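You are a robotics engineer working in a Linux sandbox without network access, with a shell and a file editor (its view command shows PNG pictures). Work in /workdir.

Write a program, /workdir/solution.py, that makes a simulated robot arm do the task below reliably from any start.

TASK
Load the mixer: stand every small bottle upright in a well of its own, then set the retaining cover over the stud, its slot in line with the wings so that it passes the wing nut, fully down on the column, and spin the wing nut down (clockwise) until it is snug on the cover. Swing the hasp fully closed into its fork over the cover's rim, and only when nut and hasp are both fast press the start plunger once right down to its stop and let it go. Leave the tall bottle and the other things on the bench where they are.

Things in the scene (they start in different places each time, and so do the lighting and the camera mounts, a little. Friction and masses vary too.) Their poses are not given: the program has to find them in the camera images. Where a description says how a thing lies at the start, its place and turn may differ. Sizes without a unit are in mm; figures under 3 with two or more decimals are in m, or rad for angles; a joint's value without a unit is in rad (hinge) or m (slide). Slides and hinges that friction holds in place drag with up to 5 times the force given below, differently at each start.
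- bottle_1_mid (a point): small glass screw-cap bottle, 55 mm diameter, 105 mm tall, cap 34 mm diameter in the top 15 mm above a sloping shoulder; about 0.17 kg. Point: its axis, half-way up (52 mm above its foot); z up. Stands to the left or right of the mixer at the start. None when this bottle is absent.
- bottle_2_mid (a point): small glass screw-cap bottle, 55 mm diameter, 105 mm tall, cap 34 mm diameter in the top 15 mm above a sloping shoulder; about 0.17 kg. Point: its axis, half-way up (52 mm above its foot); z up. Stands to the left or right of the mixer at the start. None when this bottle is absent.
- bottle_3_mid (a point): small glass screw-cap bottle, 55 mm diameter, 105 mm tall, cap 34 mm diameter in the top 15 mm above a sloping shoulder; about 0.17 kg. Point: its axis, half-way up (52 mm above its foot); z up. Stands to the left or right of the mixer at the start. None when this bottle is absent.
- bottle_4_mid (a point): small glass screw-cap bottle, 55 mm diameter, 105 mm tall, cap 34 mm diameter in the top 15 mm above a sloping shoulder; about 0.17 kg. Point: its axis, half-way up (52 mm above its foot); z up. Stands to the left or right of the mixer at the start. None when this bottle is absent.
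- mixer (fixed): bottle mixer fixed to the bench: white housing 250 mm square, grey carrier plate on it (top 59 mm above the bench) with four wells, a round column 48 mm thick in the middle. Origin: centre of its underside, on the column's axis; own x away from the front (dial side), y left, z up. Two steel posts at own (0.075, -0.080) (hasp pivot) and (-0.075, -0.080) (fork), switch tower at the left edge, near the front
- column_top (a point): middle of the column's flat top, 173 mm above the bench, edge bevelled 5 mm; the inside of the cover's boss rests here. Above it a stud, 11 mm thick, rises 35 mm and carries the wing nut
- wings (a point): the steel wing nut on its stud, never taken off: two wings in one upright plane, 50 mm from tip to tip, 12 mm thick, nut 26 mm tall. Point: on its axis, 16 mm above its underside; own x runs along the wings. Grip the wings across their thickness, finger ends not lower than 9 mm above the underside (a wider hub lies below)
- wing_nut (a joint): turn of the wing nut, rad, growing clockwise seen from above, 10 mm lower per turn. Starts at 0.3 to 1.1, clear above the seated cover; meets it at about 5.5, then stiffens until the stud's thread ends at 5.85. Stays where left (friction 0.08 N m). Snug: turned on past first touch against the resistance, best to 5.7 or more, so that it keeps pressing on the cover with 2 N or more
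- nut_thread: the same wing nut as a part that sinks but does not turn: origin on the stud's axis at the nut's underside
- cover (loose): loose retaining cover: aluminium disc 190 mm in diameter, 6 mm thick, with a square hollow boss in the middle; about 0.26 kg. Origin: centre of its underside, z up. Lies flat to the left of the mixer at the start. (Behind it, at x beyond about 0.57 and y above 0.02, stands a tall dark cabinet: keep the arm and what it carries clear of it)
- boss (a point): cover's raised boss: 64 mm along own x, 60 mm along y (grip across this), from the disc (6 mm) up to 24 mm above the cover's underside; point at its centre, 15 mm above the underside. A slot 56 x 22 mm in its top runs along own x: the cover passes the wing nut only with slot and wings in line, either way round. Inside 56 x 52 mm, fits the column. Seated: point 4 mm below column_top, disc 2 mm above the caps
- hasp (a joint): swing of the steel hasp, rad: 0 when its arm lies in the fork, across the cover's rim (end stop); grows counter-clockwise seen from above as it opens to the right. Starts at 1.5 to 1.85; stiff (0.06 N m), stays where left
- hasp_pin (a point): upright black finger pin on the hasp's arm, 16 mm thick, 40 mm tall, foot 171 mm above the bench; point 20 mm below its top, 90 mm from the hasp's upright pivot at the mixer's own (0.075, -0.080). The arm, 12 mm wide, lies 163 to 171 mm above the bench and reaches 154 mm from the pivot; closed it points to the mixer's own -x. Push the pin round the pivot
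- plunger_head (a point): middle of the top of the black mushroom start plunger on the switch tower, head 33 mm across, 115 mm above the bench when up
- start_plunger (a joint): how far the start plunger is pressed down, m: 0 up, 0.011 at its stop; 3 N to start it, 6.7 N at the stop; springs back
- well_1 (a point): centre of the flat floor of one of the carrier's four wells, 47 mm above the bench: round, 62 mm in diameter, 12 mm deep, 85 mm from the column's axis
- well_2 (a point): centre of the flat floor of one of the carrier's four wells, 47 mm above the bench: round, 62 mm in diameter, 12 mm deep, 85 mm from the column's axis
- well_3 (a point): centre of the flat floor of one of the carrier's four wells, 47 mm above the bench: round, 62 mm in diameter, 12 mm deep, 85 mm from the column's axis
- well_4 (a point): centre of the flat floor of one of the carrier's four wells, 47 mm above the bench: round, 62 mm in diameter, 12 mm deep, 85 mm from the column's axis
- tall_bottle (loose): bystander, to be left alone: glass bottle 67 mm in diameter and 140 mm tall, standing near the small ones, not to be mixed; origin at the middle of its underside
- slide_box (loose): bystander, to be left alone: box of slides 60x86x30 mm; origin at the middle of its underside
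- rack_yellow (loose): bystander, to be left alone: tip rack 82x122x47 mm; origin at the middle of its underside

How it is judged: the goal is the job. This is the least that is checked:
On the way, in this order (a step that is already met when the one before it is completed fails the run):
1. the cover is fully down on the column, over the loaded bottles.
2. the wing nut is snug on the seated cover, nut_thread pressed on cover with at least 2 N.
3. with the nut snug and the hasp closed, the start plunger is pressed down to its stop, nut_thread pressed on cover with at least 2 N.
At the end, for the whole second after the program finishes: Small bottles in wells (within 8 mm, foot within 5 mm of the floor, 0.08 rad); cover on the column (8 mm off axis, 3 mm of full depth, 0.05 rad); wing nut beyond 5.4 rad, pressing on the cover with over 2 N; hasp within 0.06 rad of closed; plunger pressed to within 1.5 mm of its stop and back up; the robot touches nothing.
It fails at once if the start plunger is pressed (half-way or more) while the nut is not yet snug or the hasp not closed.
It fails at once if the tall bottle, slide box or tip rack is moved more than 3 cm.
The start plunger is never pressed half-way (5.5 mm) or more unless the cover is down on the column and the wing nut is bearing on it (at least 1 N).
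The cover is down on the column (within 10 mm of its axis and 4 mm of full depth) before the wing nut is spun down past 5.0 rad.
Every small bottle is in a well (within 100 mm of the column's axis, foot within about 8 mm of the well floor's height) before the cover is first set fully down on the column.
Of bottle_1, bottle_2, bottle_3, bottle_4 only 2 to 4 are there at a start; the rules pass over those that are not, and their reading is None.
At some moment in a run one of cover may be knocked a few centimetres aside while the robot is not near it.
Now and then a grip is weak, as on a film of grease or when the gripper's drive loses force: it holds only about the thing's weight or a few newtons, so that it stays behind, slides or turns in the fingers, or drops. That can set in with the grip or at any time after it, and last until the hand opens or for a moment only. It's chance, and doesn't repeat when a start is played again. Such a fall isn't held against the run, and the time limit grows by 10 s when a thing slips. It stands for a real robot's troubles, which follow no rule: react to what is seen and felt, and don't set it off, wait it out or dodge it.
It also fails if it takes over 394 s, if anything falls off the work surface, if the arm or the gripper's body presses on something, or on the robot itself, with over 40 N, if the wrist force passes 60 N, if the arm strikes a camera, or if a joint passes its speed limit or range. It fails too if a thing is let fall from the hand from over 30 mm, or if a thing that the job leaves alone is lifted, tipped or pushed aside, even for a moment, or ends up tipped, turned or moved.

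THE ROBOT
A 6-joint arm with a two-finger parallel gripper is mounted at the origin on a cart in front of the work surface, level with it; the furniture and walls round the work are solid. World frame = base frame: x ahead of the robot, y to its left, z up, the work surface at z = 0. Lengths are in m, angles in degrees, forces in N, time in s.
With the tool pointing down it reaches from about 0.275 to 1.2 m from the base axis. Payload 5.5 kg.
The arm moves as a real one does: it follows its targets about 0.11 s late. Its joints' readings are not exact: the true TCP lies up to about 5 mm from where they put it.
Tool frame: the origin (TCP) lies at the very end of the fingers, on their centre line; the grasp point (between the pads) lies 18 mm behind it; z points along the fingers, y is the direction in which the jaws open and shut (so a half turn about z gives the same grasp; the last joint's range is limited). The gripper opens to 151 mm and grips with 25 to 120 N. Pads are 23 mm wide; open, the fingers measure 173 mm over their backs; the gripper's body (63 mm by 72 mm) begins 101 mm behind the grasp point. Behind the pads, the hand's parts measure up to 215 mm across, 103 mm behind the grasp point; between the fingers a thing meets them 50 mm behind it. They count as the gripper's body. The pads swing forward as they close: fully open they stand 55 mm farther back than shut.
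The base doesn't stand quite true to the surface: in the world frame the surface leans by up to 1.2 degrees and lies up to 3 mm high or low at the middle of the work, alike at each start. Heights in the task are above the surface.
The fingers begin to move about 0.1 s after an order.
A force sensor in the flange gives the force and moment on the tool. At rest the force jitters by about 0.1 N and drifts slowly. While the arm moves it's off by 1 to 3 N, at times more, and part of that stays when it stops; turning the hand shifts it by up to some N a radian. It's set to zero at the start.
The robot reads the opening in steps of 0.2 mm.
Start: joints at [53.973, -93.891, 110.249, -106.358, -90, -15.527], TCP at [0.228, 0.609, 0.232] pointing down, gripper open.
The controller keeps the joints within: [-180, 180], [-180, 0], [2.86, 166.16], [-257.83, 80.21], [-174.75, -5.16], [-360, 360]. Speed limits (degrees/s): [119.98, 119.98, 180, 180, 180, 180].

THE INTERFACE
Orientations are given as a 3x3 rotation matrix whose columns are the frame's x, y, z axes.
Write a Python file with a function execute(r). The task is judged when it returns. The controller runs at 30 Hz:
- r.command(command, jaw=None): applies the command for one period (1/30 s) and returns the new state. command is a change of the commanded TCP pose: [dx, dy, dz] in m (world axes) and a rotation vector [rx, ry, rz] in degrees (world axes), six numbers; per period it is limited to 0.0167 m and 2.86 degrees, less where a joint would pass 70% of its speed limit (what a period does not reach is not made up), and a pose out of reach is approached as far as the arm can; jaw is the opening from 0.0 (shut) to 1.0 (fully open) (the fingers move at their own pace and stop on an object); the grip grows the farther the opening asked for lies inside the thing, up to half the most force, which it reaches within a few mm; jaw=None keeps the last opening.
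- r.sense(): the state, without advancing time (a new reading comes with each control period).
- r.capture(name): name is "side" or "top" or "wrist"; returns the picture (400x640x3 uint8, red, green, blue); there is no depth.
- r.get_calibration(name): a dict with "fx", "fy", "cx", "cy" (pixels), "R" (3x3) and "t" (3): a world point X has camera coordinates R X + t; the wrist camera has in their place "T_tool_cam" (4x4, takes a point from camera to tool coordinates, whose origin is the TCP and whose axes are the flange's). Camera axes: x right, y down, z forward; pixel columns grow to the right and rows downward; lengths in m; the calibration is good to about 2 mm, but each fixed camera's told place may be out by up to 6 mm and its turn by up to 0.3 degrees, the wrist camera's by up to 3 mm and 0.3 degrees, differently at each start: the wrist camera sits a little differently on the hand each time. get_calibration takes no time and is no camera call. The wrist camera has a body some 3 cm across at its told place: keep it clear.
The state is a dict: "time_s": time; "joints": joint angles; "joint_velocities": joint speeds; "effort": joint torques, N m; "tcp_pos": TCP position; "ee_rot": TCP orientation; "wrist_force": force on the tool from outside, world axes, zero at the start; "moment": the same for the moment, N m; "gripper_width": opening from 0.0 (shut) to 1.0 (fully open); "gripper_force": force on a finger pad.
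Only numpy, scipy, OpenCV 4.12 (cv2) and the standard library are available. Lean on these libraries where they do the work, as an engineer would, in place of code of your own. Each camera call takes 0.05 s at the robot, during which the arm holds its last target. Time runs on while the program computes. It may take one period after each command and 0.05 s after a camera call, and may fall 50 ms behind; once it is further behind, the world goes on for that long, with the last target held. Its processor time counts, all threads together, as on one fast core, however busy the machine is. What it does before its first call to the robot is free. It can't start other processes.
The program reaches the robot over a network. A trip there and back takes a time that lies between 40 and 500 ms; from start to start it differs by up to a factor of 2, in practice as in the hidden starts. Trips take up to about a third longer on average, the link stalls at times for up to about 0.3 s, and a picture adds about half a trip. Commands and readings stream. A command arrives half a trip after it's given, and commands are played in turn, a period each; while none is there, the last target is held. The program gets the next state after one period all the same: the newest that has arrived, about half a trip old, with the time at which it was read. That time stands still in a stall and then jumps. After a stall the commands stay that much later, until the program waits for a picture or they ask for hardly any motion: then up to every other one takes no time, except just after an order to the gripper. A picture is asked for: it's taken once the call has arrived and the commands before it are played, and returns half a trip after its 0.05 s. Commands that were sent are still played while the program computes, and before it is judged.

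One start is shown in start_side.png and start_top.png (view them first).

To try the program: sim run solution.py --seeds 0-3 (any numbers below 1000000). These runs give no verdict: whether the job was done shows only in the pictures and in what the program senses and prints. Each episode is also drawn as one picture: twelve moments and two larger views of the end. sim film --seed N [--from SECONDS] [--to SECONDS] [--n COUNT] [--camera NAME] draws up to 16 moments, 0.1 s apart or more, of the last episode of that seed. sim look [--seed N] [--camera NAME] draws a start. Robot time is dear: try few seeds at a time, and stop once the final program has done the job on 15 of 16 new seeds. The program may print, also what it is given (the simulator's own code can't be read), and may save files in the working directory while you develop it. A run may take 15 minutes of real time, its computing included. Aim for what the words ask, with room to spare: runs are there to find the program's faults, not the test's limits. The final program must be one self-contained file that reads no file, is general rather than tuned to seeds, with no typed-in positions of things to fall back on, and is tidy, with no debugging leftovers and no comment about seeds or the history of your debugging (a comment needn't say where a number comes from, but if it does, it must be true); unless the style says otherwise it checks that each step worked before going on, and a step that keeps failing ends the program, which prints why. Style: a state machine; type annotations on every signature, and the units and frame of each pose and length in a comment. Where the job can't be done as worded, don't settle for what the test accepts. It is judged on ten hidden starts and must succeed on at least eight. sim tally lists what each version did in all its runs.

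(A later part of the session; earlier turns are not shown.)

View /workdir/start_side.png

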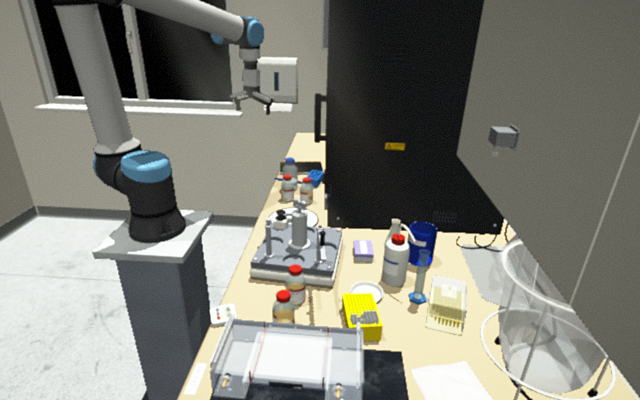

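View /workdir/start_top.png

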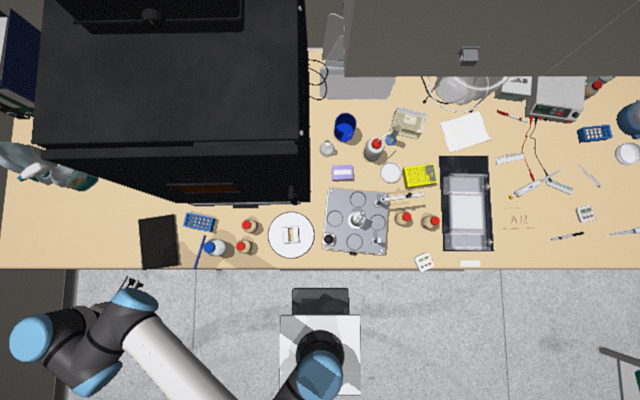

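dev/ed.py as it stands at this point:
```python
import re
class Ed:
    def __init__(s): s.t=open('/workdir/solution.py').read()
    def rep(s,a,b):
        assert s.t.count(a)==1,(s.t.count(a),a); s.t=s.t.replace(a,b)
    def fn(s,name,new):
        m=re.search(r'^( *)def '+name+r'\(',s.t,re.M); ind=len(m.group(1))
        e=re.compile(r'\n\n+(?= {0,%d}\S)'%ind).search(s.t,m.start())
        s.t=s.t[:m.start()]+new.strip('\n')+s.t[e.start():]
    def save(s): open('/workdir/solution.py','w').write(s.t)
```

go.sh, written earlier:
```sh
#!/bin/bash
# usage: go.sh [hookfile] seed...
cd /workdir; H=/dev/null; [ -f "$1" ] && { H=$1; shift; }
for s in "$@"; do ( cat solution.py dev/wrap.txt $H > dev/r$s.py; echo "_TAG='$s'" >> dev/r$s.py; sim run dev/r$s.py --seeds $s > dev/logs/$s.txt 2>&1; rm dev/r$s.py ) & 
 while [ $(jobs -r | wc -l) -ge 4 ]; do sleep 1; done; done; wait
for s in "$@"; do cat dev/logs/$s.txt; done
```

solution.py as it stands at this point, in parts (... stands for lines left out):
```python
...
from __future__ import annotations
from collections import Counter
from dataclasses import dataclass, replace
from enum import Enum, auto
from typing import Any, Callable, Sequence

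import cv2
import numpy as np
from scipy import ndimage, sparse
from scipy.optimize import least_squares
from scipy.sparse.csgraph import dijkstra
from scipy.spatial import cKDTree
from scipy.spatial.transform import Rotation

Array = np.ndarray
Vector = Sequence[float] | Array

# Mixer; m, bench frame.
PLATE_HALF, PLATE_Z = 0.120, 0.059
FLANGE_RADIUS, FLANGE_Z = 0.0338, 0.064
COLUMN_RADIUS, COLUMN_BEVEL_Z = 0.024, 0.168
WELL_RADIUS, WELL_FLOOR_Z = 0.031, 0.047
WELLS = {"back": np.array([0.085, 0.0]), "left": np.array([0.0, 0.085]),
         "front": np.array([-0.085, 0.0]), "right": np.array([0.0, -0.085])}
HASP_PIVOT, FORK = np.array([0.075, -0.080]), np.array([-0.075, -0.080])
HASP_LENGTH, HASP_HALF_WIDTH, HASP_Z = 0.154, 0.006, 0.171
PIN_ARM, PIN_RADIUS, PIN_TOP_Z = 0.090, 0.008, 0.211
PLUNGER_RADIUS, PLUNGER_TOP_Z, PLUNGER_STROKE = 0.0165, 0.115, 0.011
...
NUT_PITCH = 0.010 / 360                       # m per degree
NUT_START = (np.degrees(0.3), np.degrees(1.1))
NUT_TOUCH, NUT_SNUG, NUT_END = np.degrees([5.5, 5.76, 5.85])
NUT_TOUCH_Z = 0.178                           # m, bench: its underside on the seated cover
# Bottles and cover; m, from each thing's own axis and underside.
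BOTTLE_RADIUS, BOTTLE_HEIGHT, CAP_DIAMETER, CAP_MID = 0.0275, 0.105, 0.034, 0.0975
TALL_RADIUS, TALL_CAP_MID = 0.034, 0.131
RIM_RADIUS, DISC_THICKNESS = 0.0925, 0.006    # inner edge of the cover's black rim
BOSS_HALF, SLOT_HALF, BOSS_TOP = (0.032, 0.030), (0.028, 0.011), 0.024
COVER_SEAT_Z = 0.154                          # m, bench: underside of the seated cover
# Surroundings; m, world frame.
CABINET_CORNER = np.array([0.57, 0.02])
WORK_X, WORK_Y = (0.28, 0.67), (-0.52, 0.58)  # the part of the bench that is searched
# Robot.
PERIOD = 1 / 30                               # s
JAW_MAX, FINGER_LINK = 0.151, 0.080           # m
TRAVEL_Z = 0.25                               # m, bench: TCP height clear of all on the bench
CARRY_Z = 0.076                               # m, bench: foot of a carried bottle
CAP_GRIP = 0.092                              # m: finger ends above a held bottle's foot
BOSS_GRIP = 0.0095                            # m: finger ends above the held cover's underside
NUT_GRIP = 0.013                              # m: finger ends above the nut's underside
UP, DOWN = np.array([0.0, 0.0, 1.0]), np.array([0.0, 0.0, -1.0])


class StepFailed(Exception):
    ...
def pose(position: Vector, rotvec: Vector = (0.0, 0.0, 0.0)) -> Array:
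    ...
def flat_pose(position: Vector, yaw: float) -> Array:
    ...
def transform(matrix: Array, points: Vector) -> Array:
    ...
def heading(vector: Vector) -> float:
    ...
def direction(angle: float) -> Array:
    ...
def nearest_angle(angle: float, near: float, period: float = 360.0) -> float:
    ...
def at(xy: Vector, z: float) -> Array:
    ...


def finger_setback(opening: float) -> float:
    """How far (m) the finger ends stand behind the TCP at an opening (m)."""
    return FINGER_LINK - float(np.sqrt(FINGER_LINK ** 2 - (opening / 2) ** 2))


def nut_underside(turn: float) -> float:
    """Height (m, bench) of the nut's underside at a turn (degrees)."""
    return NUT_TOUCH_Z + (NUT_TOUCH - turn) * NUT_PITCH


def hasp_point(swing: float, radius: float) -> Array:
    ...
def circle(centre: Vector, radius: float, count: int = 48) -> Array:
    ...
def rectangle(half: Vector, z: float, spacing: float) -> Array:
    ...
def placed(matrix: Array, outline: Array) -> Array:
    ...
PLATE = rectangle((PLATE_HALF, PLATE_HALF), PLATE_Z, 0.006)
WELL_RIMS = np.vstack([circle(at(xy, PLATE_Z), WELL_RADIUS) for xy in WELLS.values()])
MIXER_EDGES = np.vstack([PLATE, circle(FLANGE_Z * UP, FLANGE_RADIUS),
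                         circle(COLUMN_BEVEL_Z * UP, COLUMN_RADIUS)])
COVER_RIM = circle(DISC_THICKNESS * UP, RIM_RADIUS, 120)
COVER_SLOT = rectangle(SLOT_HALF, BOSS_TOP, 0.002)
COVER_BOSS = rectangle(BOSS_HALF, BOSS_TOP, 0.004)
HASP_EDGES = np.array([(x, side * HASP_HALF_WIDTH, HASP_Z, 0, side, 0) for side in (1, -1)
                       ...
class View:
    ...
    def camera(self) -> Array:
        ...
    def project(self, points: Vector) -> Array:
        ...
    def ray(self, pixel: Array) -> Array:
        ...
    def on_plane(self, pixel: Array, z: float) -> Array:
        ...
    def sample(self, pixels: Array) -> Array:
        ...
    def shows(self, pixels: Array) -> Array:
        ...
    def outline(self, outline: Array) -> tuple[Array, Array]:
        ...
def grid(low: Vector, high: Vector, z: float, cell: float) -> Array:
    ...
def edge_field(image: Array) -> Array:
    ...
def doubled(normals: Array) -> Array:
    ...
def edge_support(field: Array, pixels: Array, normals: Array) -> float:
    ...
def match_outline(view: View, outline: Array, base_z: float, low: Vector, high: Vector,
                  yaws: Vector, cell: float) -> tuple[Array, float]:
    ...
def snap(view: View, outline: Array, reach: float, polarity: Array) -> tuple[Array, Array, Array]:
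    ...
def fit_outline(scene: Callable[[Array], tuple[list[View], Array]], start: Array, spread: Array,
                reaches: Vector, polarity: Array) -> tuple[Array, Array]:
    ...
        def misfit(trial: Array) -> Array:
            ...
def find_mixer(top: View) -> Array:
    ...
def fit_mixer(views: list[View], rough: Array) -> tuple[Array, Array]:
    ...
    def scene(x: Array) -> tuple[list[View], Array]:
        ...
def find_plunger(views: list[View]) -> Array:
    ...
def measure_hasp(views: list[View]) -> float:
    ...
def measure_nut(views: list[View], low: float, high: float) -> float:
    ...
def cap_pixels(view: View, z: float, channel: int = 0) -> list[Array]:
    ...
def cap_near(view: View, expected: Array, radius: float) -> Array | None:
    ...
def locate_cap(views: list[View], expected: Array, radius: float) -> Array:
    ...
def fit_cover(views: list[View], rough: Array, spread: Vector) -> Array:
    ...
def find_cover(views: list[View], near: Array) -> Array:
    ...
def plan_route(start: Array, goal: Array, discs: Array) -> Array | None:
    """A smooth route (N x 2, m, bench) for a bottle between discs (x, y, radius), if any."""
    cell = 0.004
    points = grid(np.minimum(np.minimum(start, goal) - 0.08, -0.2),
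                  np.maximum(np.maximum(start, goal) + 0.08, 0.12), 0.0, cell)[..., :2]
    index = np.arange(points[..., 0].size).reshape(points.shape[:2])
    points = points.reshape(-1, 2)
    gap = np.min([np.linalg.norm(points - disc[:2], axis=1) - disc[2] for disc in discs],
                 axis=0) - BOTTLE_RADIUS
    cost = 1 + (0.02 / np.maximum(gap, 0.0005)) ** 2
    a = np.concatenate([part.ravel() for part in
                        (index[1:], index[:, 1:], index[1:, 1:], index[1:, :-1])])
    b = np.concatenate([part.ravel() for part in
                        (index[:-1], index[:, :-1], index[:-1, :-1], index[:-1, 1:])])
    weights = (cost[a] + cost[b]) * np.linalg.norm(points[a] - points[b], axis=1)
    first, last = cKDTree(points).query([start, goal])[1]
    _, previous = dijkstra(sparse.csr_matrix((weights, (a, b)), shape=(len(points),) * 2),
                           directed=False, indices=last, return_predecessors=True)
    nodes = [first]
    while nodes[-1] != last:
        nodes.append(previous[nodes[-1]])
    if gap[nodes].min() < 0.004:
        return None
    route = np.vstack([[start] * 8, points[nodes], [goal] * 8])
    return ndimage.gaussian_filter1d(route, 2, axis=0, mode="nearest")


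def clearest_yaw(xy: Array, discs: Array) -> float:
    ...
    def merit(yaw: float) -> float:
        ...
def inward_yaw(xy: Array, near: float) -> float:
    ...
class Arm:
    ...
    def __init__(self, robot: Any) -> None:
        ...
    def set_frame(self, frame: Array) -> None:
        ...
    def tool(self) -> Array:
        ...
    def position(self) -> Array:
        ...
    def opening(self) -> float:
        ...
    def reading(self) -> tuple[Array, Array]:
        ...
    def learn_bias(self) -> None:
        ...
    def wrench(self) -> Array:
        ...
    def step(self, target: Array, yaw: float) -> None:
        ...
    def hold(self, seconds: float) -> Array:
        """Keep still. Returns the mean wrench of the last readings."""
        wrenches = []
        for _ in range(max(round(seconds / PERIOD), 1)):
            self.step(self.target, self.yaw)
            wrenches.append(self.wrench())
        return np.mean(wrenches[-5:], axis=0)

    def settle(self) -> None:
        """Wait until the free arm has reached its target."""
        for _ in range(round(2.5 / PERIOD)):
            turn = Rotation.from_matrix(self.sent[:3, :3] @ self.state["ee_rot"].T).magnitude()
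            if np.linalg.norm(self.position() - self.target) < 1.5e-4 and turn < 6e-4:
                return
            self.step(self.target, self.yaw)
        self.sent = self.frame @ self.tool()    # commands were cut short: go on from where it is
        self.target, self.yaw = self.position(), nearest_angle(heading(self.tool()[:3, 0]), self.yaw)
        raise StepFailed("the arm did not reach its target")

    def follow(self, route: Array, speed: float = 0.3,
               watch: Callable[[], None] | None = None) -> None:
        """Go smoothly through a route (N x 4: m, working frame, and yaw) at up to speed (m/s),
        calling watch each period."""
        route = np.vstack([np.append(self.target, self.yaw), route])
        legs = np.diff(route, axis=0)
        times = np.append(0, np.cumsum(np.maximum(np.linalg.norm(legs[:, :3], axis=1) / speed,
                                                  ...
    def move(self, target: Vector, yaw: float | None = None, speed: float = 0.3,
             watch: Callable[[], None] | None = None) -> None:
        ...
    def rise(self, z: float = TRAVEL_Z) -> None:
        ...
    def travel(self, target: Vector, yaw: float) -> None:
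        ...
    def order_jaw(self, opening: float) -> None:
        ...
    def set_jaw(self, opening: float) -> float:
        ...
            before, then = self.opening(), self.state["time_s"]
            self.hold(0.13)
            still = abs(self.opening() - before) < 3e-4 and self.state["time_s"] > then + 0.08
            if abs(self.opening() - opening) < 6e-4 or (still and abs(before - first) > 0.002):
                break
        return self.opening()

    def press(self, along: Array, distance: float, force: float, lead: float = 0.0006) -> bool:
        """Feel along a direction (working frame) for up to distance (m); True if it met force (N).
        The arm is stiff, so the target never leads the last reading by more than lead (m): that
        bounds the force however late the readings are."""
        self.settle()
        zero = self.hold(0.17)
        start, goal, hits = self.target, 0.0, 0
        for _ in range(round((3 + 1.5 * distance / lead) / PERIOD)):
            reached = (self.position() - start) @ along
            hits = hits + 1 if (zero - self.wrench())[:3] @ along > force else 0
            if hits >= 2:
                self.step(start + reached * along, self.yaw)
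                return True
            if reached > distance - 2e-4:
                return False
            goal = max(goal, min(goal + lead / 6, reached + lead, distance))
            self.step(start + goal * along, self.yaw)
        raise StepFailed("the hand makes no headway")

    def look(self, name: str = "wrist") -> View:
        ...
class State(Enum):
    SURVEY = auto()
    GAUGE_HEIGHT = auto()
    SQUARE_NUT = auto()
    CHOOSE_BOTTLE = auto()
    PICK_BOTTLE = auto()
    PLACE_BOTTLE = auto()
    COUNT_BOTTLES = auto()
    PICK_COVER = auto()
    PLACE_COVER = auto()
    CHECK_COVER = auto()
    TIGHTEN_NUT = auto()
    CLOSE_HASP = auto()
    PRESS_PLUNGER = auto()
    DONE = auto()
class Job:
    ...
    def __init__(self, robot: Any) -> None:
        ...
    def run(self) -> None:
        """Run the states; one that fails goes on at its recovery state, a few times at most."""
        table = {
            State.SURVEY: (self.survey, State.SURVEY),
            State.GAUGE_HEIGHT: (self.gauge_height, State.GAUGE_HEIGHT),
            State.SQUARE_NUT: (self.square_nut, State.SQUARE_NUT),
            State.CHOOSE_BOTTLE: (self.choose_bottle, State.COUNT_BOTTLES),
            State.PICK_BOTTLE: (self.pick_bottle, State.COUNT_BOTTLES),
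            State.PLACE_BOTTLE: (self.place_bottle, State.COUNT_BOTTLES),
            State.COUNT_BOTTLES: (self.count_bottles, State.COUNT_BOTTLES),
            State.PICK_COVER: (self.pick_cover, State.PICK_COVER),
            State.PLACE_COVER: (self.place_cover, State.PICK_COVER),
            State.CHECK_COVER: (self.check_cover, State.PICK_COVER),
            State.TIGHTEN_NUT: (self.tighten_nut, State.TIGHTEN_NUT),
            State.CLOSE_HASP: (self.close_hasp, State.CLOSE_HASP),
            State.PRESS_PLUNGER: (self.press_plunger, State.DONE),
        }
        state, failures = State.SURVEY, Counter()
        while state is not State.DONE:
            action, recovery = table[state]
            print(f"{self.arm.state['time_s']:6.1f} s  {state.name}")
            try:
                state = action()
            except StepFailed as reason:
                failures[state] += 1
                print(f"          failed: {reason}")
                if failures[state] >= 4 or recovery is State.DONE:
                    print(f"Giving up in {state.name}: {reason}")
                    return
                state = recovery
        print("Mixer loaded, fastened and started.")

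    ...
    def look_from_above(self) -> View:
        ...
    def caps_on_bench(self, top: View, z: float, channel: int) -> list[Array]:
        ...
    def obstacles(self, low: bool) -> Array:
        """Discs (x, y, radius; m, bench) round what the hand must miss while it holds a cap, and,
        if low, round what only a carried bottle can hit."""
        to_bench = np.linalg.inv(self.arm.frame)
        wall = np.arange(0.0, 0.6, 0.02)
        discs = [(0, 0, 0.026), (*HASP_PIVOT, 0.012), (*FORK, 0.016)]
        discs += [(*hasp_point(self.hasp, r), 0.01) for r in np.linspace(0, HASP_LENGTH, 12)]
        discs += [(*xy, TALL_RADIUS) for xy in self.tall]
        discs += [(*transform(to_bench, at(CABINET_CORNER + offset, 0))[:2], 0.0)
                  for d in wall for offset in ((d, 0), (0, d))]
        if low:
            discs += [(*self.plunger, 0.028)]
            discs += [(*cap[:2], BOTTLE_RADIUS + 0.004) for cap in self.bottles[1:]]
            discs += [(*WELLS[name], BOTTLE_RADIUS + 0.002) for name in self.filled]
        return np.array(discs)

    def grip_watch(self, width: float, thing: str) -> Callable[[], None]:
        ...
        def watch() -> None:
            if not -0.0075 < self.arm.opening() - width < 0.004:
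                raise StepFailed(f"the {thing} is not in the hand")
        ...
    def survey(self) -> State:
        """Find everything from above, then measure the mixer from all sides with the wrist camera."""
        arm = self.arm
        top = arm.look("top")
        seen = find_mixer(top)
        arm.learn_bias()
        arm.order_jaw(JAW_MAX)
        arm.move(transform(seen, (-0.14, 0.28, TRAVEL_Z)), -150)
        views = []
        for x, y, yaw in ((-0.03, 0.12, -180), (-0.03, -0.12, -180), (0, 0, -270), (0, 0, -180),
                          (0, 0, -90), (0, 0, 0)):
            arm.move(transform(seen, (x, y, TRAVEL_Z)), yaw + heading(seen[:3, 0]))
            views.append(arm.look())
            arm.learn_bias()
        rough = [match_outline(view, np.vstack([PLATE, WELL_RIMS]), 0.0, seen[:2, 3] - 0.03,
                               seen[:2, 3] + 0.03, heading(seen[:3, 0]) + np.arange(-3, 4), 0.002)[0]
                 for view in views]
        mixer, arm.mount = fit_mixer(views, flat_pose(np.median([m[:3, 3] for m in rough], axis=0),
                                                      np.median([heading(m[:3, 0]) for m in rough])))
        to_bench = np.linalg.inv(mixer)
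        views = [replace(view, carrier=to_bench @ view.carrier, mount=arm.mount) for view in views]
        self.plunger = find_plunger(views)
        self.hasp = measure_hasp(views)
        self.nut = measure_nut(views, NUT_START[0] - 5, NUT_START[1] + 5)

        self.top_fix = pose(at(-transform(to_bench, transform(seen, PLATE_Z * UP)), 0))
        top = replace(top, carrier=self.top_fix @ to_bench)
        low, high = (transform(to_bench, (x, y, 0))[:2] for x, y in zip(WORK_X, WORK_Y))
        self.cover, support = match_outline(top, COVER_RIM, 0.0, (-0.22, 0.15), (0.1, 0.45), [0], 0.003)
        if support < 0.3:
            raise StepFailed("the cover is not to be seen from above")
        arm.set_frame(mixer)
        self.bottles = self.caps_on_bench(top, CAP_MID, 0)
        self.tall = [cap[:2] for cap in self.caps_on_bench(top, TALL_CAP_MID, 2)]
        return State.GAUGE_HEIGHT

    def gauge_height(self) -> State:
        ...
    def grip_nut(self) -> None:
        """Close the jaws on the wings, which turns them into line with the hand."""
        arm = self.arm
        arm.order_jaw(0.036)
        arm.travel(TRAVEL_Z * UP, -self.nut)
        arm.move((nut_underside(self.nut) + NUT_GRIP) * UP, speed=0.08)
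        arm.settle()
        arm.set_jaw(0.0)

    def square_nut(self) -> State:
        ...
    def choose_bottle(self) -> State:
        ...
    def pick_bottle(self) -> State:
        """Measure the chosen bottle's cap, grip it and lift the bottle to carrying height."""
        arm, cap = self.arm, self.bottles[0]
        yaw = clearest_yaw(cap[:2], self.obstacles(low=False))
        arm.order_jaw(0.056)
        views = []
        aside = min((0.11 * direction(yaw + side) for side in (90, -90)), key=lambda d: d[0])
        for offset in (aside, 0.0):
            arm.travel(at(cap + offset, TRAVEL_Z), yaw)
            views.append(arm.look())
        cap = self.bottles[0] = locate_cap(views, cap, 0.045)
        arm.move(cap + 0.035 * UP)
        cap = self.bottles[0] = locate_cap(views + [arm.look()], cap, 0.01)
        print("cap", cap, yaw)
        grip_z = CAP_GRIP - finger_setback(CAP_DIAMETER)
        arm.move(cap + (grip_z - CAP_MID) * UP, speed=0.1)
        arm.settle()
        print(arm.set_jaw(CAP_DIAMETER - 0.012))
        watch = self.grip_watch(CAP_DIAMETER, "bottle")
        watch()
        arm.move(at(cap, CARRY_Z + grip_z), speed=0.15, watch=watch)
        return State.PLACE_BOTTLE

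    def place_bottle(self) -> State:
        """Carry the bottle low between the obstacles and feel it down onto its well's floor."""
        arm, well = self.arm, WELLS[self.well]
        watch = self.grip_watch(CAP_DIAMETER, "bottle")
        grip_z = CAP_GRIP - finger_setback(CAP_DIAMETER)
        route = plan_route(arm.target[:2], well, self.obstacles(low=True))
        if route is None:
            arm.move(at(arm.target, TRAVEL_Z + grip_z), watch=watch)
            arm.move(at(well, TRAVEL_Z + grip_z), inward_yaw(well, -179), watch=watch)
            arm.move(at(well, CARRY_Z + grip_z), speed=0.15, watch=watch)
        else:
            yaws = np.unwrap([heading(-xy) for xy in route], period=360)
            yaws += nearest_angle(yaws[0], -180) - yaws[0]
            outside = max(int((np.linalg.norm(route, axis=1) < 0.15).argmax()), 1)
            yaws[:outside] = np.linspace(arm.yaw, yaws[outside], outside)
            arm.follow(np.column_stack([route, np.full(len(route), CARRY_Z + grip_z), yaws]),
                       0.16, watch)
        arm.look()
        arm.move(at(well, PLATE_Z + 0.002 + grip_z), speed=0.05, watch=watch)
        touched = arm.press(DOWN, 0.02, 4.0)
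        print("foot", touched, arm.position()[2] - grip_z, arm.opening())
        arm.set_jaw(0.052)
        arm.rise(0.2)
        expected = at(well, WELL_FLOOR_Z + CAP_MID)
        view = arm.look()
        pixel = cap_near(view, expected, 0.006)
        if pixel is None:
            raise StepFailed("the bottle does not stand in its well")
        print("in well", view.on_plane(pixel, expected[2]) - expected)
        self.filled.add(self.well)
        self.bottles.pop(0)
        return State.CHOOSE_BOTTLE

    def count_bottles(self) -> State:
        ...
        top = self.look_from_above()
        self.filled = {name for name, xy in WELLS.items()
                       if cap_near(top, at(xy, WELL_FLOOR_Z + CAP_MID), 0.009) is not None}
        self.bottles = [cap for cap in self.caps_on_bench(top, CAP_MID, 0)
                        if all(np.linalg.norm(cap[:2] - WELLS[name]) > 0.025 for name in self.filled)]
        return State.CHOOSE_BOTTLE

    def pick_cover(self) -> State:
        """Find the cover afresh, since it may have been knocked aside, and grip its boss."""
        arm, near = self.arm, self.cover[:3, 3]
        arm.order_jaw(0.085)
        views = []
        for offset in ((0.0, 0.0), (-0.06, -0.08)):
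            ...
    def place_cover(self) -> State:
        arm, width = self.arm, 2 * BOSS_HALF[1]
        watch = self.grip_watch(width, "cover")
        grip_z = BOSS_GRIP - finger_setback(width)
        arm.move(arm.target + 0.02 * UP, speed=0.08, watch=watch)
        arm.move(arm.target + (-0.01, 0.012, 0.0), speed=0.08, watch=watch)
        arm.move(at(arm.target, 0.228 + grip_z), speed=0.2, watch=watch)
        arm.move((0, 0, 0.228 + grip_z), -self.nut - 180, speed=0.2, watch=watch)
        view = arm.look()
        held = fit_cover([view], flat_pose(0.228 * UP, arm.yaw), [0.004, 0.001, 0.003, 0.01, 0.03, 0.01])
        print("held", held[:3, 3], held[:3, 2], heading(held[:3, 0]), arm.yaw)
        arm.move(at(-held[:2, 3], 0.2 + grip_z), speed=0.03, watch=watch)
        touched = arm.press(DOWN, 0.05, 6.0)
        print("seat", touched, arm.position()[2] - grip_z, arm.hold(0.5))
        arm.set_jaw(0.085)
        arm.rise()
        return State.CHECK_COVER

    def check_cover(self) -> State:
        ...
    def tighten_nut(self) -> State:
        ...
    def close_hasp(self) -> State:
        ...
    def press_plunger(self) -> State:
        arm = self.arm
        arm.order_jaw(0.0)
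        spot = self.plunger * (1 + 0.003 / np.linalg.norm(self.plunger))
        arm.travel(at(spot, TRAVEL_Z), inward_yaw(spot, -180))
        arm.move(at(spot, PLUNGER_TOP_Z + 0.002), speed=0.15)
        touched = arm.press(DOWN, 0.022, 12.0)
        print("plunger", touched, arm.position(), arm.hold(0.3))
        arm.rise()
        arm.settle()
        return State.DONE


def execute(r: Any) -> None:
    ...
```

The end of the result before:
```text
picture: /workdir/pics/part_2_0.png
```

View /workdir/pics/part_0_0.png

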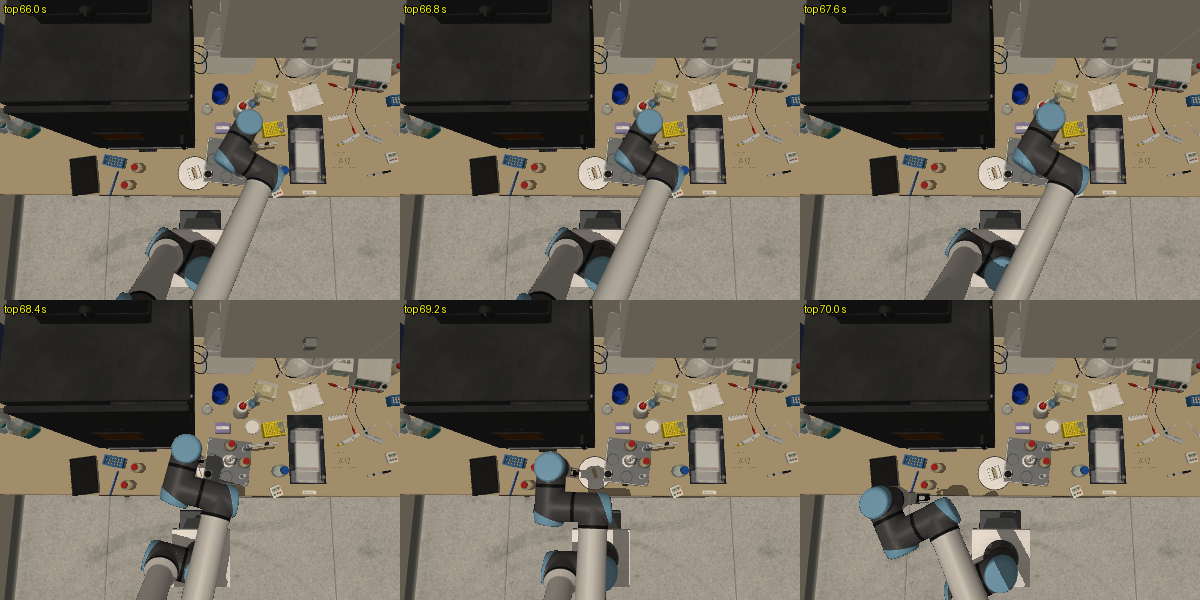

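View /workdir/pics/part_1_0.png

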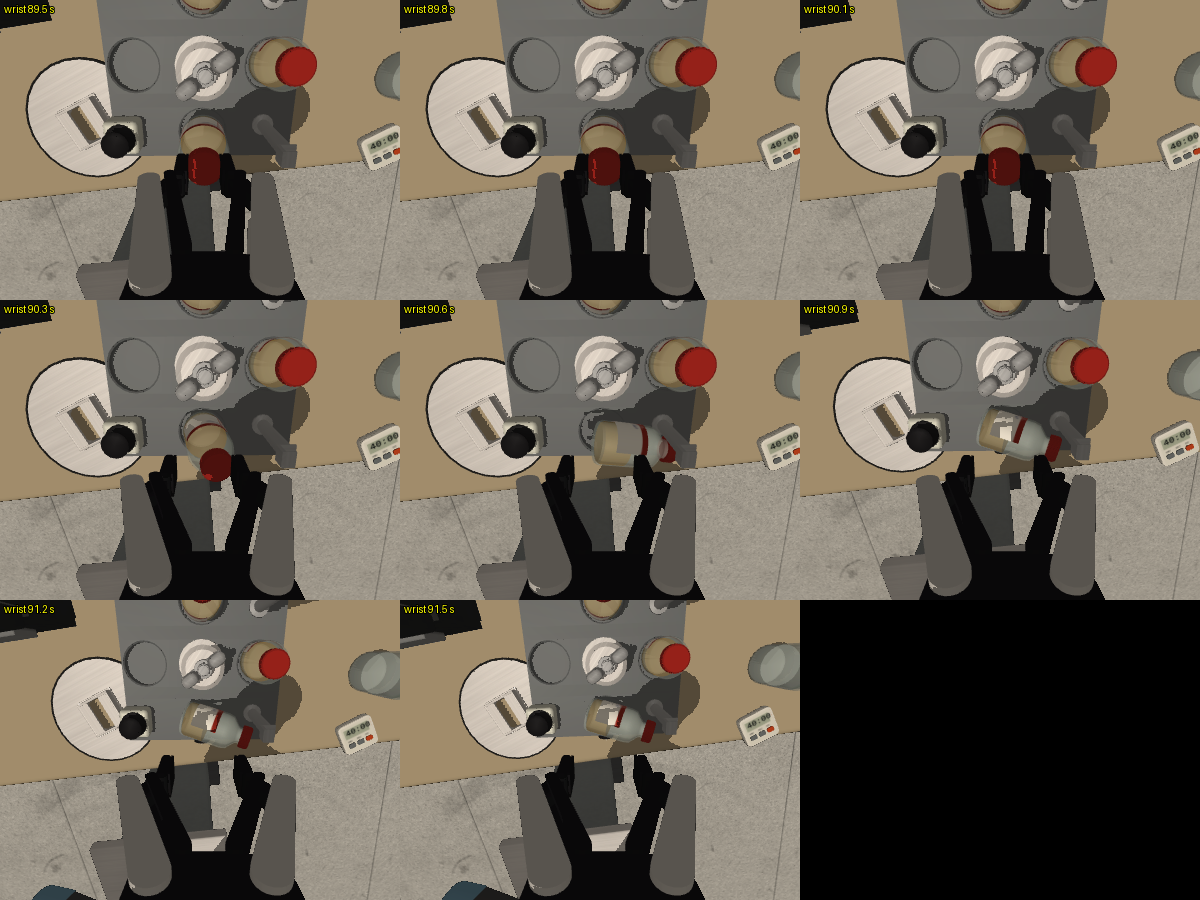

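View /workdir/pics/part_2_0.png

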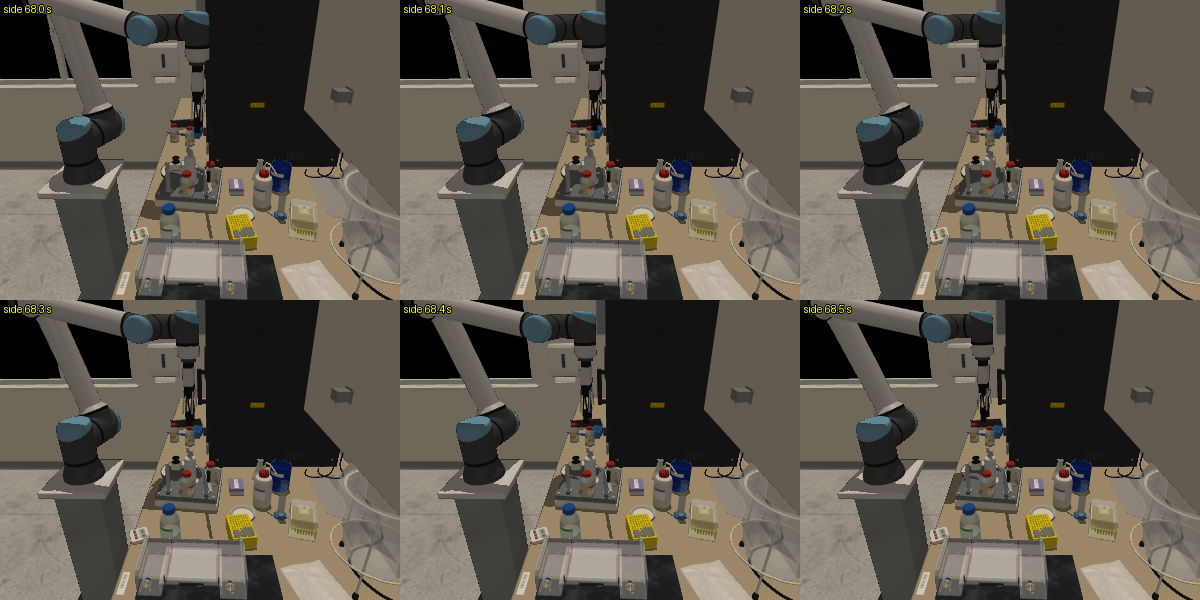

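```bash
cd /workdir; cat > dev/ld.py <<'E'
import sys;sys.path.insert(0,'/workdir')
from solution import *
import pickle,time
np.set_printoptions(precision=4, suppress=True, linewidth=180)
def load(s):
    log,views=pickle.load(open(f'/workdir/dev/logs/{s}.pkl','rb'))
    return log,{round(v[0],1):View(cv2.GaussianBlur(v[2].astype('f'),(0,0),.6),*v[3:]) for v in views},{round(v[0],1):v[2] for v in views}
E
cat > dev/t2.py <<'E'
from ld import *
log,V,raw=load(0)
from scipy.optimize import brentq
for ts,c in(((33.6,35.1,36.7),(-.0547,-.196)),((54.2,55.7,57.2),(-.0725,.358)),((77.2,78.7,80.5),(-.097,.497))):
    c=at(c,CAP_MID);vs=[V[t] for t in ts]
    print([locate_cap([vs[i] for i in k],c,.02) for k in((0,1),(1,2),(0,2))])
    for t in ts:
        v=V[t];px=cap_near(v,c,.02);out=[]
        for im in(v.image,raw[t].astype('f')):
            m=((im[...,0]-im[...,1:].max(2))>.42*im[...,0]+8).astype('u1');m=cv2.morphologyEx(m,cv2.MORPH_OPEN,cv2.getStructuringElement(2,(11,11)))
            _,lab=cv2.connectedComponents(m);A=(lab==lab[int(px[1]),int(px[0])]).sum()
            def f(z):
                p=v.on_plane(px,z);return cv2.contourArea(cv2.convexHull(v.project(np.vstack([circle(p+d*UP,.017)[:,:3] for d in(-.0075,.0075)])).astype('f')))-A
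            out.append((A,round(brentq(f,0,.2),4)))
        print(t,out,v.on_plane(px,CAP_MID))
cv2.imwrite('/tmp/a.png',np.hstack([cv2.resize(raw[t][140:230,280:370,::-1],None,fx=7,fy=7,interpolation=0) for t in(36.7,57.2,80.5)]))
E
cd dev; python3 t2.py
```

View /tmp/a.png

```text
[array([-0.0552, -0.1963,  0.0961]), array([-0.0544, -0.1964,  0.0932]), array([-0.0545, -0.1961,  0.0941])]
33.6 [(np.int64(761), 0.0778), (np.int64(769), 0.0799)] [-0.0557 -0.1964  0.0975]
35.1 [(np.int64(708), 0.0756), (np.int64(727), 0.0808)] [-0.0555 -0.1961  0.0975]
36.7 [(np.int64(1455), 0.0854), (np.int64(1473), 0.087)] [-0.0557 -0.1954  0.0975]
[array([-0.0723,  0.358 ,  0.099 ]), array([-0.0705,  0.3582,  0.0934]), array([-0.0728,  0.3582,  0.0995])]
54.2 [(np.int64(752), 0.0766), (np.int64(770), 0.0813)] [-0.0721  0.3576  0.0975]
55.7 [(np.int64(715), 0.0783), (np.int64(726), 0.0812)] [-0.0716  0.358   0.0975]
57.2 [(np.int64(1441), 0.087), (np.int64(1461), 0.0888)] [-0.0721  0.3583  0.0975]
[array([-0.0971,  0.4972,  0.0991]), array([-0.0951,  0.4975,  0.0928]), array([-0.0976,  0.4974,  0.0994])]
77.2 [(np.int64(760), 0.0791), (np.int64(774), 0.0827)] [-0.0969  0.4968  0.0975]
78.7 [(np.int64(710), 0.0771), (np.int64(728), 0.082)] [-0.0964  0.4973  0.0975]
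80.5 [(np.int64(1445), 0.0874), (np.int64(1468), 0.0895)] [-0.0969  0.4975  0.0975]
```

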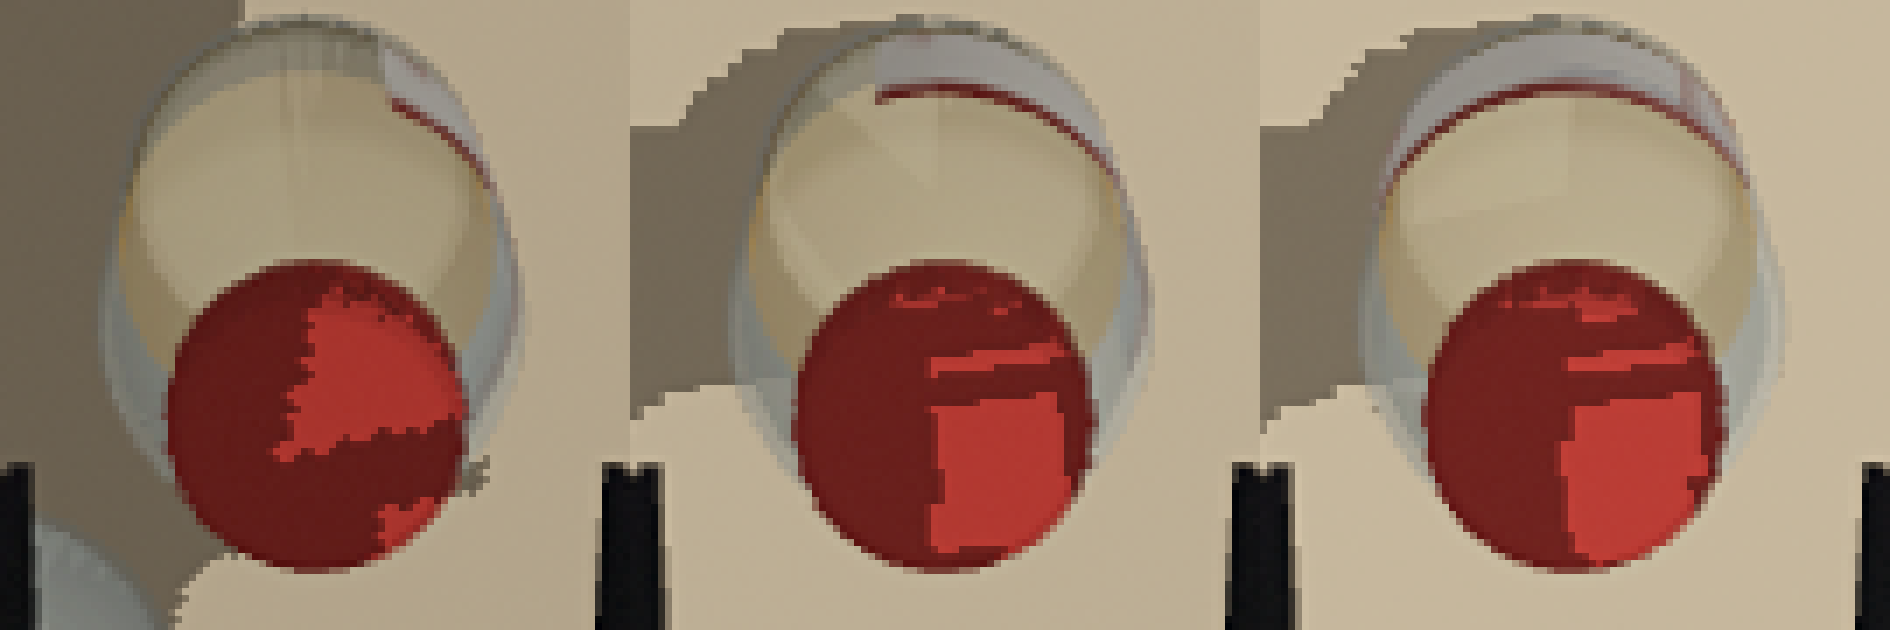

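```bash
cd /workdir; python3 - <<'E'
import sys;sys.path.insert(0,'dev')
from ed import Ed
e=Ed()
e.rep('''TRAVEL_Z = 0.25 ''','''PAD_GIVE = 0.0053                             # m: how much less the jaws read at full grip
WRIST_ROOM = 0.08                             # m: kept between the tool's axis and the cabinet
TRAVEL_Z = 0.25 ''')
e.rep("RIM_RADIUS, DISC_THICKNESS = 0.0925, 0.006    # inner edge of the cover's black rim","COVER_RADIUS, DISC_THICKNESS = 0.095, 0.006\nRIM_RADIUS = 0.0927                           # inner edge of the cover's black rim")
e.rep("PLATE_HALF, PLATE_Z = 0.120, 0.059","HOUSING_HALF, PLATE_HALF, PLATE_Z = 0.125, 0.120, 0.059")
e.rep("CAP_GRIP = 0.092 ","CAP_GRIP = 0.0925")
e.rep("def nut_underside(",'''def held_setback(width: float) -> float:
    """How far (m) the finger ends stand behind the TCP when they grip a thing of a width (m)."""
    return finger_setback(width - PAD_GIVE)


def housing_gap(xy: Array) -> Array:
    """Distance (m) of points (xy, m, bench) from the mixer's housing; 0 inside it."""
    return np.linalg.norm(np.maximum(np.abs(xy) - HOUSING_HALF, 0), axis=-1)


def nut_underside(''')
e.fn('settle','''
    def settle(self) -> None:
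        """Wait until the free arm has come to rest at its target."""
        for _ in range(round(2.5 / PERIOD)):
            turn = Rotation.from_matrix(self.sent[:3, :3] @ self.state["ee_rot"].T).magnitude()
            if (np.linalg.norm(self.position() - self.target) < 0.001 and turn < 0.003
                    and np.abs(self.state["joint_velocities"]).max() < 0.4):
                return
            self.step(self.target, self.yaw)
        self.sent = self.frame @ self.tool()    # commands were cut short: go on from where it is
        self.target, self.yaw = self.position(), nearest_angle(heading(self.tool()[:3, 0]), self.yaw)
        raise StepFailed("the arm did not reach its target")
''')
e.fn('travel','''
    def travel(self, target: Array, yaw: float, room: float = WRIST_ROOM, speed: float = 0.3,
               watch: Callable[[], None] | None = None) -> None:
        """Go up to a TCP's height (m, working frame) and then across to it. The way leads round
        the cabinet's corner with room (m) to spare, and the hand turns only away from its front."""
        self.rise(target[2], speed, watch)
        start, end = transform(self.frame, [self.target, target])
        route = [np.append(target, yaw)]
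        if (start[1] > CABINET_CORNER[1]) != (end[1] > CABINET_CORNER[1]):
            corner = at(np.minimum(CABINET_CORNER - room, (max(start[0], end[0]), np.inf)), 0)
            via = at(transform(np.linalg.inv(self.frame), corner), target[2])
            route.insert(0, np.append(via, yaw if end[1] > start[1] else self.yaw))
        self.follow(np.array(route), speed, watch)
''')
e.fn('rise','''
    def rise(self, z: float = TRAVEL_Z, speed: float = 0.3,
             watch: Callable[[], None] | None = None) -> None:
        """Go straight up to a TCP height (m, working frame), unless already there."""
        if self.target[2] < z - 0.001:
            self.move(at(self.target, z), speed=speed, watch=watch)
''')
e.rep('''    def press(self''','''    def grip(self, width: float) -> None:
        """Close on a thing of a width (m). The pads swing forward as they give, so the hand backs
        off in step, to end held_setback beyond the finger ends."""
        self.settle()
        ends = self.target + finger_setback(width) * UP
        self.set_jaw(width + 0.004)
        for opening in np.linspace(width + 0.004, width - PAD_GIVE, 12):
            self.order_jaw(opening)
            self.step(ends + finger_setback(min(opening, width)) * DOWN, self.yaw)
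        self.order_jaw(width - 0.012)
        for _ in range(round(1.2 / PERIOD)):
            if self.state["gripper_force"] > 50:
                break
            self.step(self.target, self.yaw)

    def press(self''')
e.rep("in step, to end held_setback beyond the finger ends.","in step to keep the finger ends where they are.")
e.rep('''    gap = np.min([np.linalg.norm(points - disc[:2], axis=1) - disc[2] for disc in discs],
                 axis=0) - BOTTLE_RADIUS
    cost = 1 + (0.02 / np.maximum(gap, 0.0005)) ** 2
''','''    reach = np.minimum(discs[:, 2] + BOTTLE_RADIUS,     # a bottle may start close to a disc
                       np.linalg.norm(discs[:, :2] - start, axis=1) - 0.008)
    gap = (cdist(points, discs[:, :2]) - reach).min(axis=1)
    near_bench_edge = np.maximum(-HOUSING_HALF - points[:, 0], 0) / 0.01
    cost = 1 + (0.02 / np.maximum(gap, 0.0005)) ** 2 + near_bench_edge
''')
e.rep("cKDTree(points).query([start, goal])[1]","cdist([start, goal], points).argmin(axis=1)")
e.rep("from scipy.spatial import cKDTree","from scipy.spatial.distance import cdist")
e.rep("offset, 0))[:2], 0.0)","offset, 0))[:2], 0.025)")
e.rep("((-0.03, 0.12, -180), (-0.03, -0.12, -180)","((-0.06, 0.11, -180), (0, -0.12, -180)")
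e.rep("(-0.14, 0.28, TRAVEL_Z)), -150)","(-0.14, 0.28, TRAVEL_Z)), -170)")
e.rep("if not -0.0075 < self.arm.opening() - width < 0.004:","if not -PAD_GIVE - 0.003 < self.arm.opening() - width < 0.003:")
e.rep('''        arm.settle()
        arm.set_jaw(0.0)
''','''        arm.grip(0.012)
''')
e.rep('''        cap = self.bottles[0] = locate_cap(views + [arm.look()], cap, 0.01)
        print("cap", cap, yaw)
        grip_z = CAP_GRIP - finger_setback(CAP_DIAMETER)
        arm.move(cap + (grip_z - CAP_MID) * UP, speed=0.1)
        arm.settle()
        print(arm.set_jaw(CAP_DIAMETER - 0.012))
''','''        views.append(arm.look())
        cap = locate_cap(views, cap, 0.01)
        print("cap", cap, yaw)
        if abs(cap[2] - CAP_MID) < 0.007:
            cap = views[-1].on_plane(views[-1].project(cap), CAP_MID)
        grip_z = CAP_GRIP - held_setback(CAP_DIAMETER)
        arm.move(cap + (CAP_GRIP - finger_setback(CAP_DIAMETER) - CAP_MID) * UP, speed=0.1)
        arm.grip(CAP_DIAMETER)
''')
e.rep('''        grip_z = CAP_GRIP - finger_setback(CAP_DIAMETER)
        route''','''        grip_z = CAP_GRIP - held_setback(CAP_DIAMETER)
        route''')
e.rep('''            arm.move(at(arm.target, TRAVEL_Z + grip_z), watch=watch)
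            arm.move(at(well, TRAVEL_Z + grip_z), inward_yaw(well, -179), watch=watch)''','''            print("HIGH ROUTE")
            arm.travel(at(well, 0.23 + grip_z), inward_yaw(well, -179), speed=0.2, watch=watch)''')
e.rep("yaws += nearest_angle(yaws[0], -180) - yaws[0]","middle = (yaws[0] + yaws[-1]) / 2\n            yaws += nearest_angle(middle, -170) - middle")
e.rep('''        arm.look()
        arm.move(at(well, PLATE_Z + 0.002''','''        view = arm.look()
        expected = arm.position() + (CAP_MID - grip_z) * UP
        pixel = cap_near(view, expected, 0.02)
        print("in hand", None if pixel is None else view.on_plane(pixel, expected[2]) - expected)
        arm.move(at(well, PLATE_Z + 0.003''')
e.rep("arm.press(DOWN, 0.02, 4.0)","arm.press(DOWN, 0.021, 4.0)")
e.fn('pick_cover','''
    def free_spot(self, xy: Array) -> Array:
        """The place nearest to xy (m, bench) from which the cover can be lifted straight up."""
        spots = grid(xy - 0.08, xy + 0.081, 0.0, 0.002).reshape(-1, 3)
        beyond = np.maximum(CABINET_CORNER - transform(self.arm.frame, spots)[:, :2], 0)
        gaps = [housing_gap(spots[:, :2]), np.linalg.norm(beyond, axis=1) - 0.008]
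        gaps += [np.linalg.norm(spots[:, :2] - tall, axis=1) - TALL_RADIUS for tall in self.tall]
        lack = np.maximum(COVER_RADIUS + 0.01 - np.min(gaps, axis=0), 0)
        return spots[(np.linalg.norm(spots[:, :2] - xy, axis=1) + 5 * lack).argmin(), :2]

    def pick_cover(self) -> State:
        """Find the cover afresh, since it may have been knocked aside, and grip its boss. Where it
        has slid too far under the housing for that, draw it out by a crosswise grip first."""
        arm, near = self.arm, self.cover[:3, 3]
        arm.order_jaw(0.078)
        views = []
        for offset in ((0.0, 0.02), (-0.03, 0.1)):
            arm.travel(at(near[:2] + offset, TRAVEL_Z), -180)
            views.append(arm.look())
        self.cover = find_cover(views, near)
        hand = transform(self.cover, [(x, y, 0) for x in (-0.02, 0.02) for y in (-0.071, 0, 0.071)])
        crosswise = housing_gap(hand[:, :2]).min() < 0.008
        slot = heading(self.cover[:3, 0])
        yaw = nearest_angle(slot, -270, 90) if crosswise else nearest_angle(slot, -180, 180)
        width = 2 * BOSS_HALF[1 - round((yaw - slot) / 90) % 2]
        shift = 0.015 * direction(yaw) * crosswise
        arm.travel(at(self.cover[:3, 3] + shift, TRAVEL_Z), yaw)
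        arm.move(self.cover[:3, 3] + shift + 0.06 * UP)
        self.cover = fit_cover(views + [arm.look()], self.cover, [0.004] * 3 + [0.02] * 3)
        centre = self.cover[:3, 3].copy()
        print("cover", centre, yaw, heading(self.cover[:3, 0]), self.cover[:3, 2], crosswise)
        arm.move(centre + shift + (BOSS_GRIP - finger_setback(width)) * UP, speed=0.08)
        arm.grip(width)
        watch = self.grip_watch(width, "cover")
        watch()
        self.cover[:2, 3] = self.free_spot(centre[:2])
        arm.move(arm.target + 0.001 * UP, watch=watch)
        arm.move(arm.target + self.cover[:3, 3] - centre, speed=0.04, watch=watch)
        if crosswise:
            arm.set_jaw(0.078)
            return State.PICK_COVER
        return State.PLACE_COVER
''')
e.rep('''        grip_z = BOSS_GRIP - finger_setback(width)
        arm.move(arm.target + 0.02 * UP, speed=0.08, watch=watch)
        arm.move(arm.target + (-0.01, 0.012, 0.0), speed=0.08, watch=watch)
        arm.move(at(arm.target, 0.228 + grip_z), speed=0.2, watch=watch)
        arm.move((0, 0, 0.228 + grip_z), -self.nut - 180, speed=0.2, watch=watch)
''','''        grip_z = BOSS_GRIP - held_setback(width)
        arm.travel((0.228 + grip_z) * UP, -self.nut - 180, COVER_RADIUS + 0.02, 0.2, watch)
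''')
e.rep("spot = self.plunger * (1 + 0.003 / np.linalg.norm(self.plunger))","spot = self.plunger")
e.save()
E
time dev/go.sh 0 1
```

```text
seed 0: ran (243.12 s, 1.36 s of it while the program computed)
  peaks (forces smoothed over 0.04 s; joint_speed as a share of its limit): {'wrist_N': 26.76, 'joint_speed': 0.47}
  printed:
       0.0 s  SURVEY
      17.5 s  GAUGE_HEIGHT
    gauge 0.0003969121918065144 55.188733853924695 104.0 [array([-0.0758,  0.3587,  0.0975]), array([-0.1012,  0.4978,  0.0975]), array([-0.0577, -0.1947,  0.0975]), array([-0.2018,  0.5351,  0.0975])]
      25.1 s  SQUARE_NUT
    0.0064175000000000005 [-5.0207  3.1383 11.0788  1.2058  1.9869  0.0747]
      31.0 s  CHOOSE_BOTTLE
      31.0 s  PICK_BOTTLE
    cap [-0.0551 -0.196   0.0945] -215.0
      41.0 s  PLACE_BOTTLE
    in hand [-0.0002  0.0005  0.    ]
    foot True 0.04794483034014685 0.028768103448275864
    in well [-0.0003  0.0001  0.    ]
      53.1 s  CHOOSE_BOTTLE
      53.1 s  PICK_BOTTLE
    cap [-0.0716  0.3582  0.0981] -175.0
      63.8 s  PLACE_BOTTLE
    in hand [-0.0025 -0.0002  0.    ]
    foot True 0.0509166609221362 0.02744034482758621
    in well [-0.0006  0.0023  0.    ]
      77.3 s  CHOOSE_BOTTLE
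      77.3 s  PICK_BOTTLE
    cap [-0.0965  0.4975  0.099 ] -180.0
      88.0 s  PLACE_BOTTLE
    in hand [0.0003 0.0001 0.    ]
    foot True 0.044838678794699605 0.02898939655172414
    in well [ 0.0008 -0.0005  0.    ]
     104.5 s  CHOOSE_BOTTLE
     104.5 s  PICK_BOTTLE
    cap [-0.1965  0.5351  0.0991] -180.0
     117.0 s  PLACE_BOTTLE
    in hand [ 0.0002 -0.0004  0.    ]
    foot True 0.04477554816947721 0.02898939655172414
    in well [-0.0003 -0.0009  0.    ]
     132.8 s  CHOOSE_BOTTLE
     132.8 s  PICK_COVER
    cover [-0.0848  0.1764 -0.0002] -244.85188016168127 25.0772968571314 [0.0093 0.0045 0.9999] True
     146.4 s  PICK_COVER
    cover [-0.096   0.2305  0.0002] -155.05126735696905 25.001822590272962 [ 0.0002 -0.0001  1.    ] False
     157.4 s  PLACE_COVER
    held [-0.0005  0.0001  0.2277] [-0.0032  0.005   1.    ] 124.62500007430519 -235.18873385392456
    seat True 0.15267121481802756 [-0.0685  0.055  -0.0682 -0.0099 -0.1434 -0.0049]
     185.3 s  CHECK_COVER
    seated [ 0.0005 -0.0003  0.1523] [0.004 0.009 1.   ]
     186.1 s  TIGHTEN_NUT
    nut 330.25540052058994 [-1.2533  0.4066 11.9542  0.0158  0.4299  0.4028] 0.0061962068965517245 [-0.0007  0.001 ]
    nut seen 329.0
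     206.9 s  CLOSE_HASP
    hasp True [-0.0152 -0.0706  0.1871]
    hasp seen 0.0
     226.0 s  PRESS_PLUNGER
    plunger True [-0.0847  0.1031  0.1044] [-5.7921  3.0579 11.9597  1.0248  2.3321  0.0102]
    Mixer loaded, fastened and started.
    END 241.5917 plunger [-0.0849  0.1031] tall [array([-0.0188, -0.287 ])] frame [ 0.5236 -0.1526  0.0005] -7.130856721857413
seed 0 drawn, picture: /workdir/pics/film_7_0.png
1 run
seed 1: ran (65.37 s, 1.09 s of it while the program computed)
  peaks (forces smoothed over 0.04 s; joint_speed as a share of its limit): {'wrist_N': 21.76, 'joint_speed': 0.45}
  printed:
       0.0 s  SURVEY
      16.8 s  GAUGE_HEIGHT
    gauge 0.0005197014304767489 34.188733853924695 94.0 [array([ 0.0556, -0.2761,  0.0975]), array([-0.033 , -0.281 ,  0.0975]), array([-0.0326,  0.4629,  0.0975])]
      23.6 s  SQUARE_NUT
    0.0064175000000000005 [-2.8285  4.2095  9.9359  1.6674  1.1672  0.0852]
      28.4 s  CHOOSE_BOTTLE
      28.4 s  PICK_BOTTLE
              failed: a bottle is not where it was expected
      32.2 s  COUNT_BOTTLES
      36.9 s  CHOOSE_BOTTLE
      36.9 s  PICK_BOTTLE
              failed: a bottle is not where it was expected
      42.8 s  COUNT_BOTTLES
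      47.5 s  CHOOSE_BOTTLE
      47.5 s  PICK_BOTTLE
              failed: a bottle is not where it was expected
      53.4 s  COUNT_BOTTLES
      58.1 s  CHOOSE_BOTTLE
      58.1 s  PICK_BOTTLE
              failed: a bottle is not where it was expected
    Giving up in PICK_BOTTLE: a bottle is not where it was expected
    END 63.9 plunger [-0.0851  0.1029] tall [array([-0.0613,  0.5528])] frame [ 0.5212 -0.1322  0.0003] 5.6285067337308385
seed 1 drawn, picture: /workdir/pics/film_6_1.png
1 run

real	7m58.109s
user	0m0.090s
sys	0m0.026s
```

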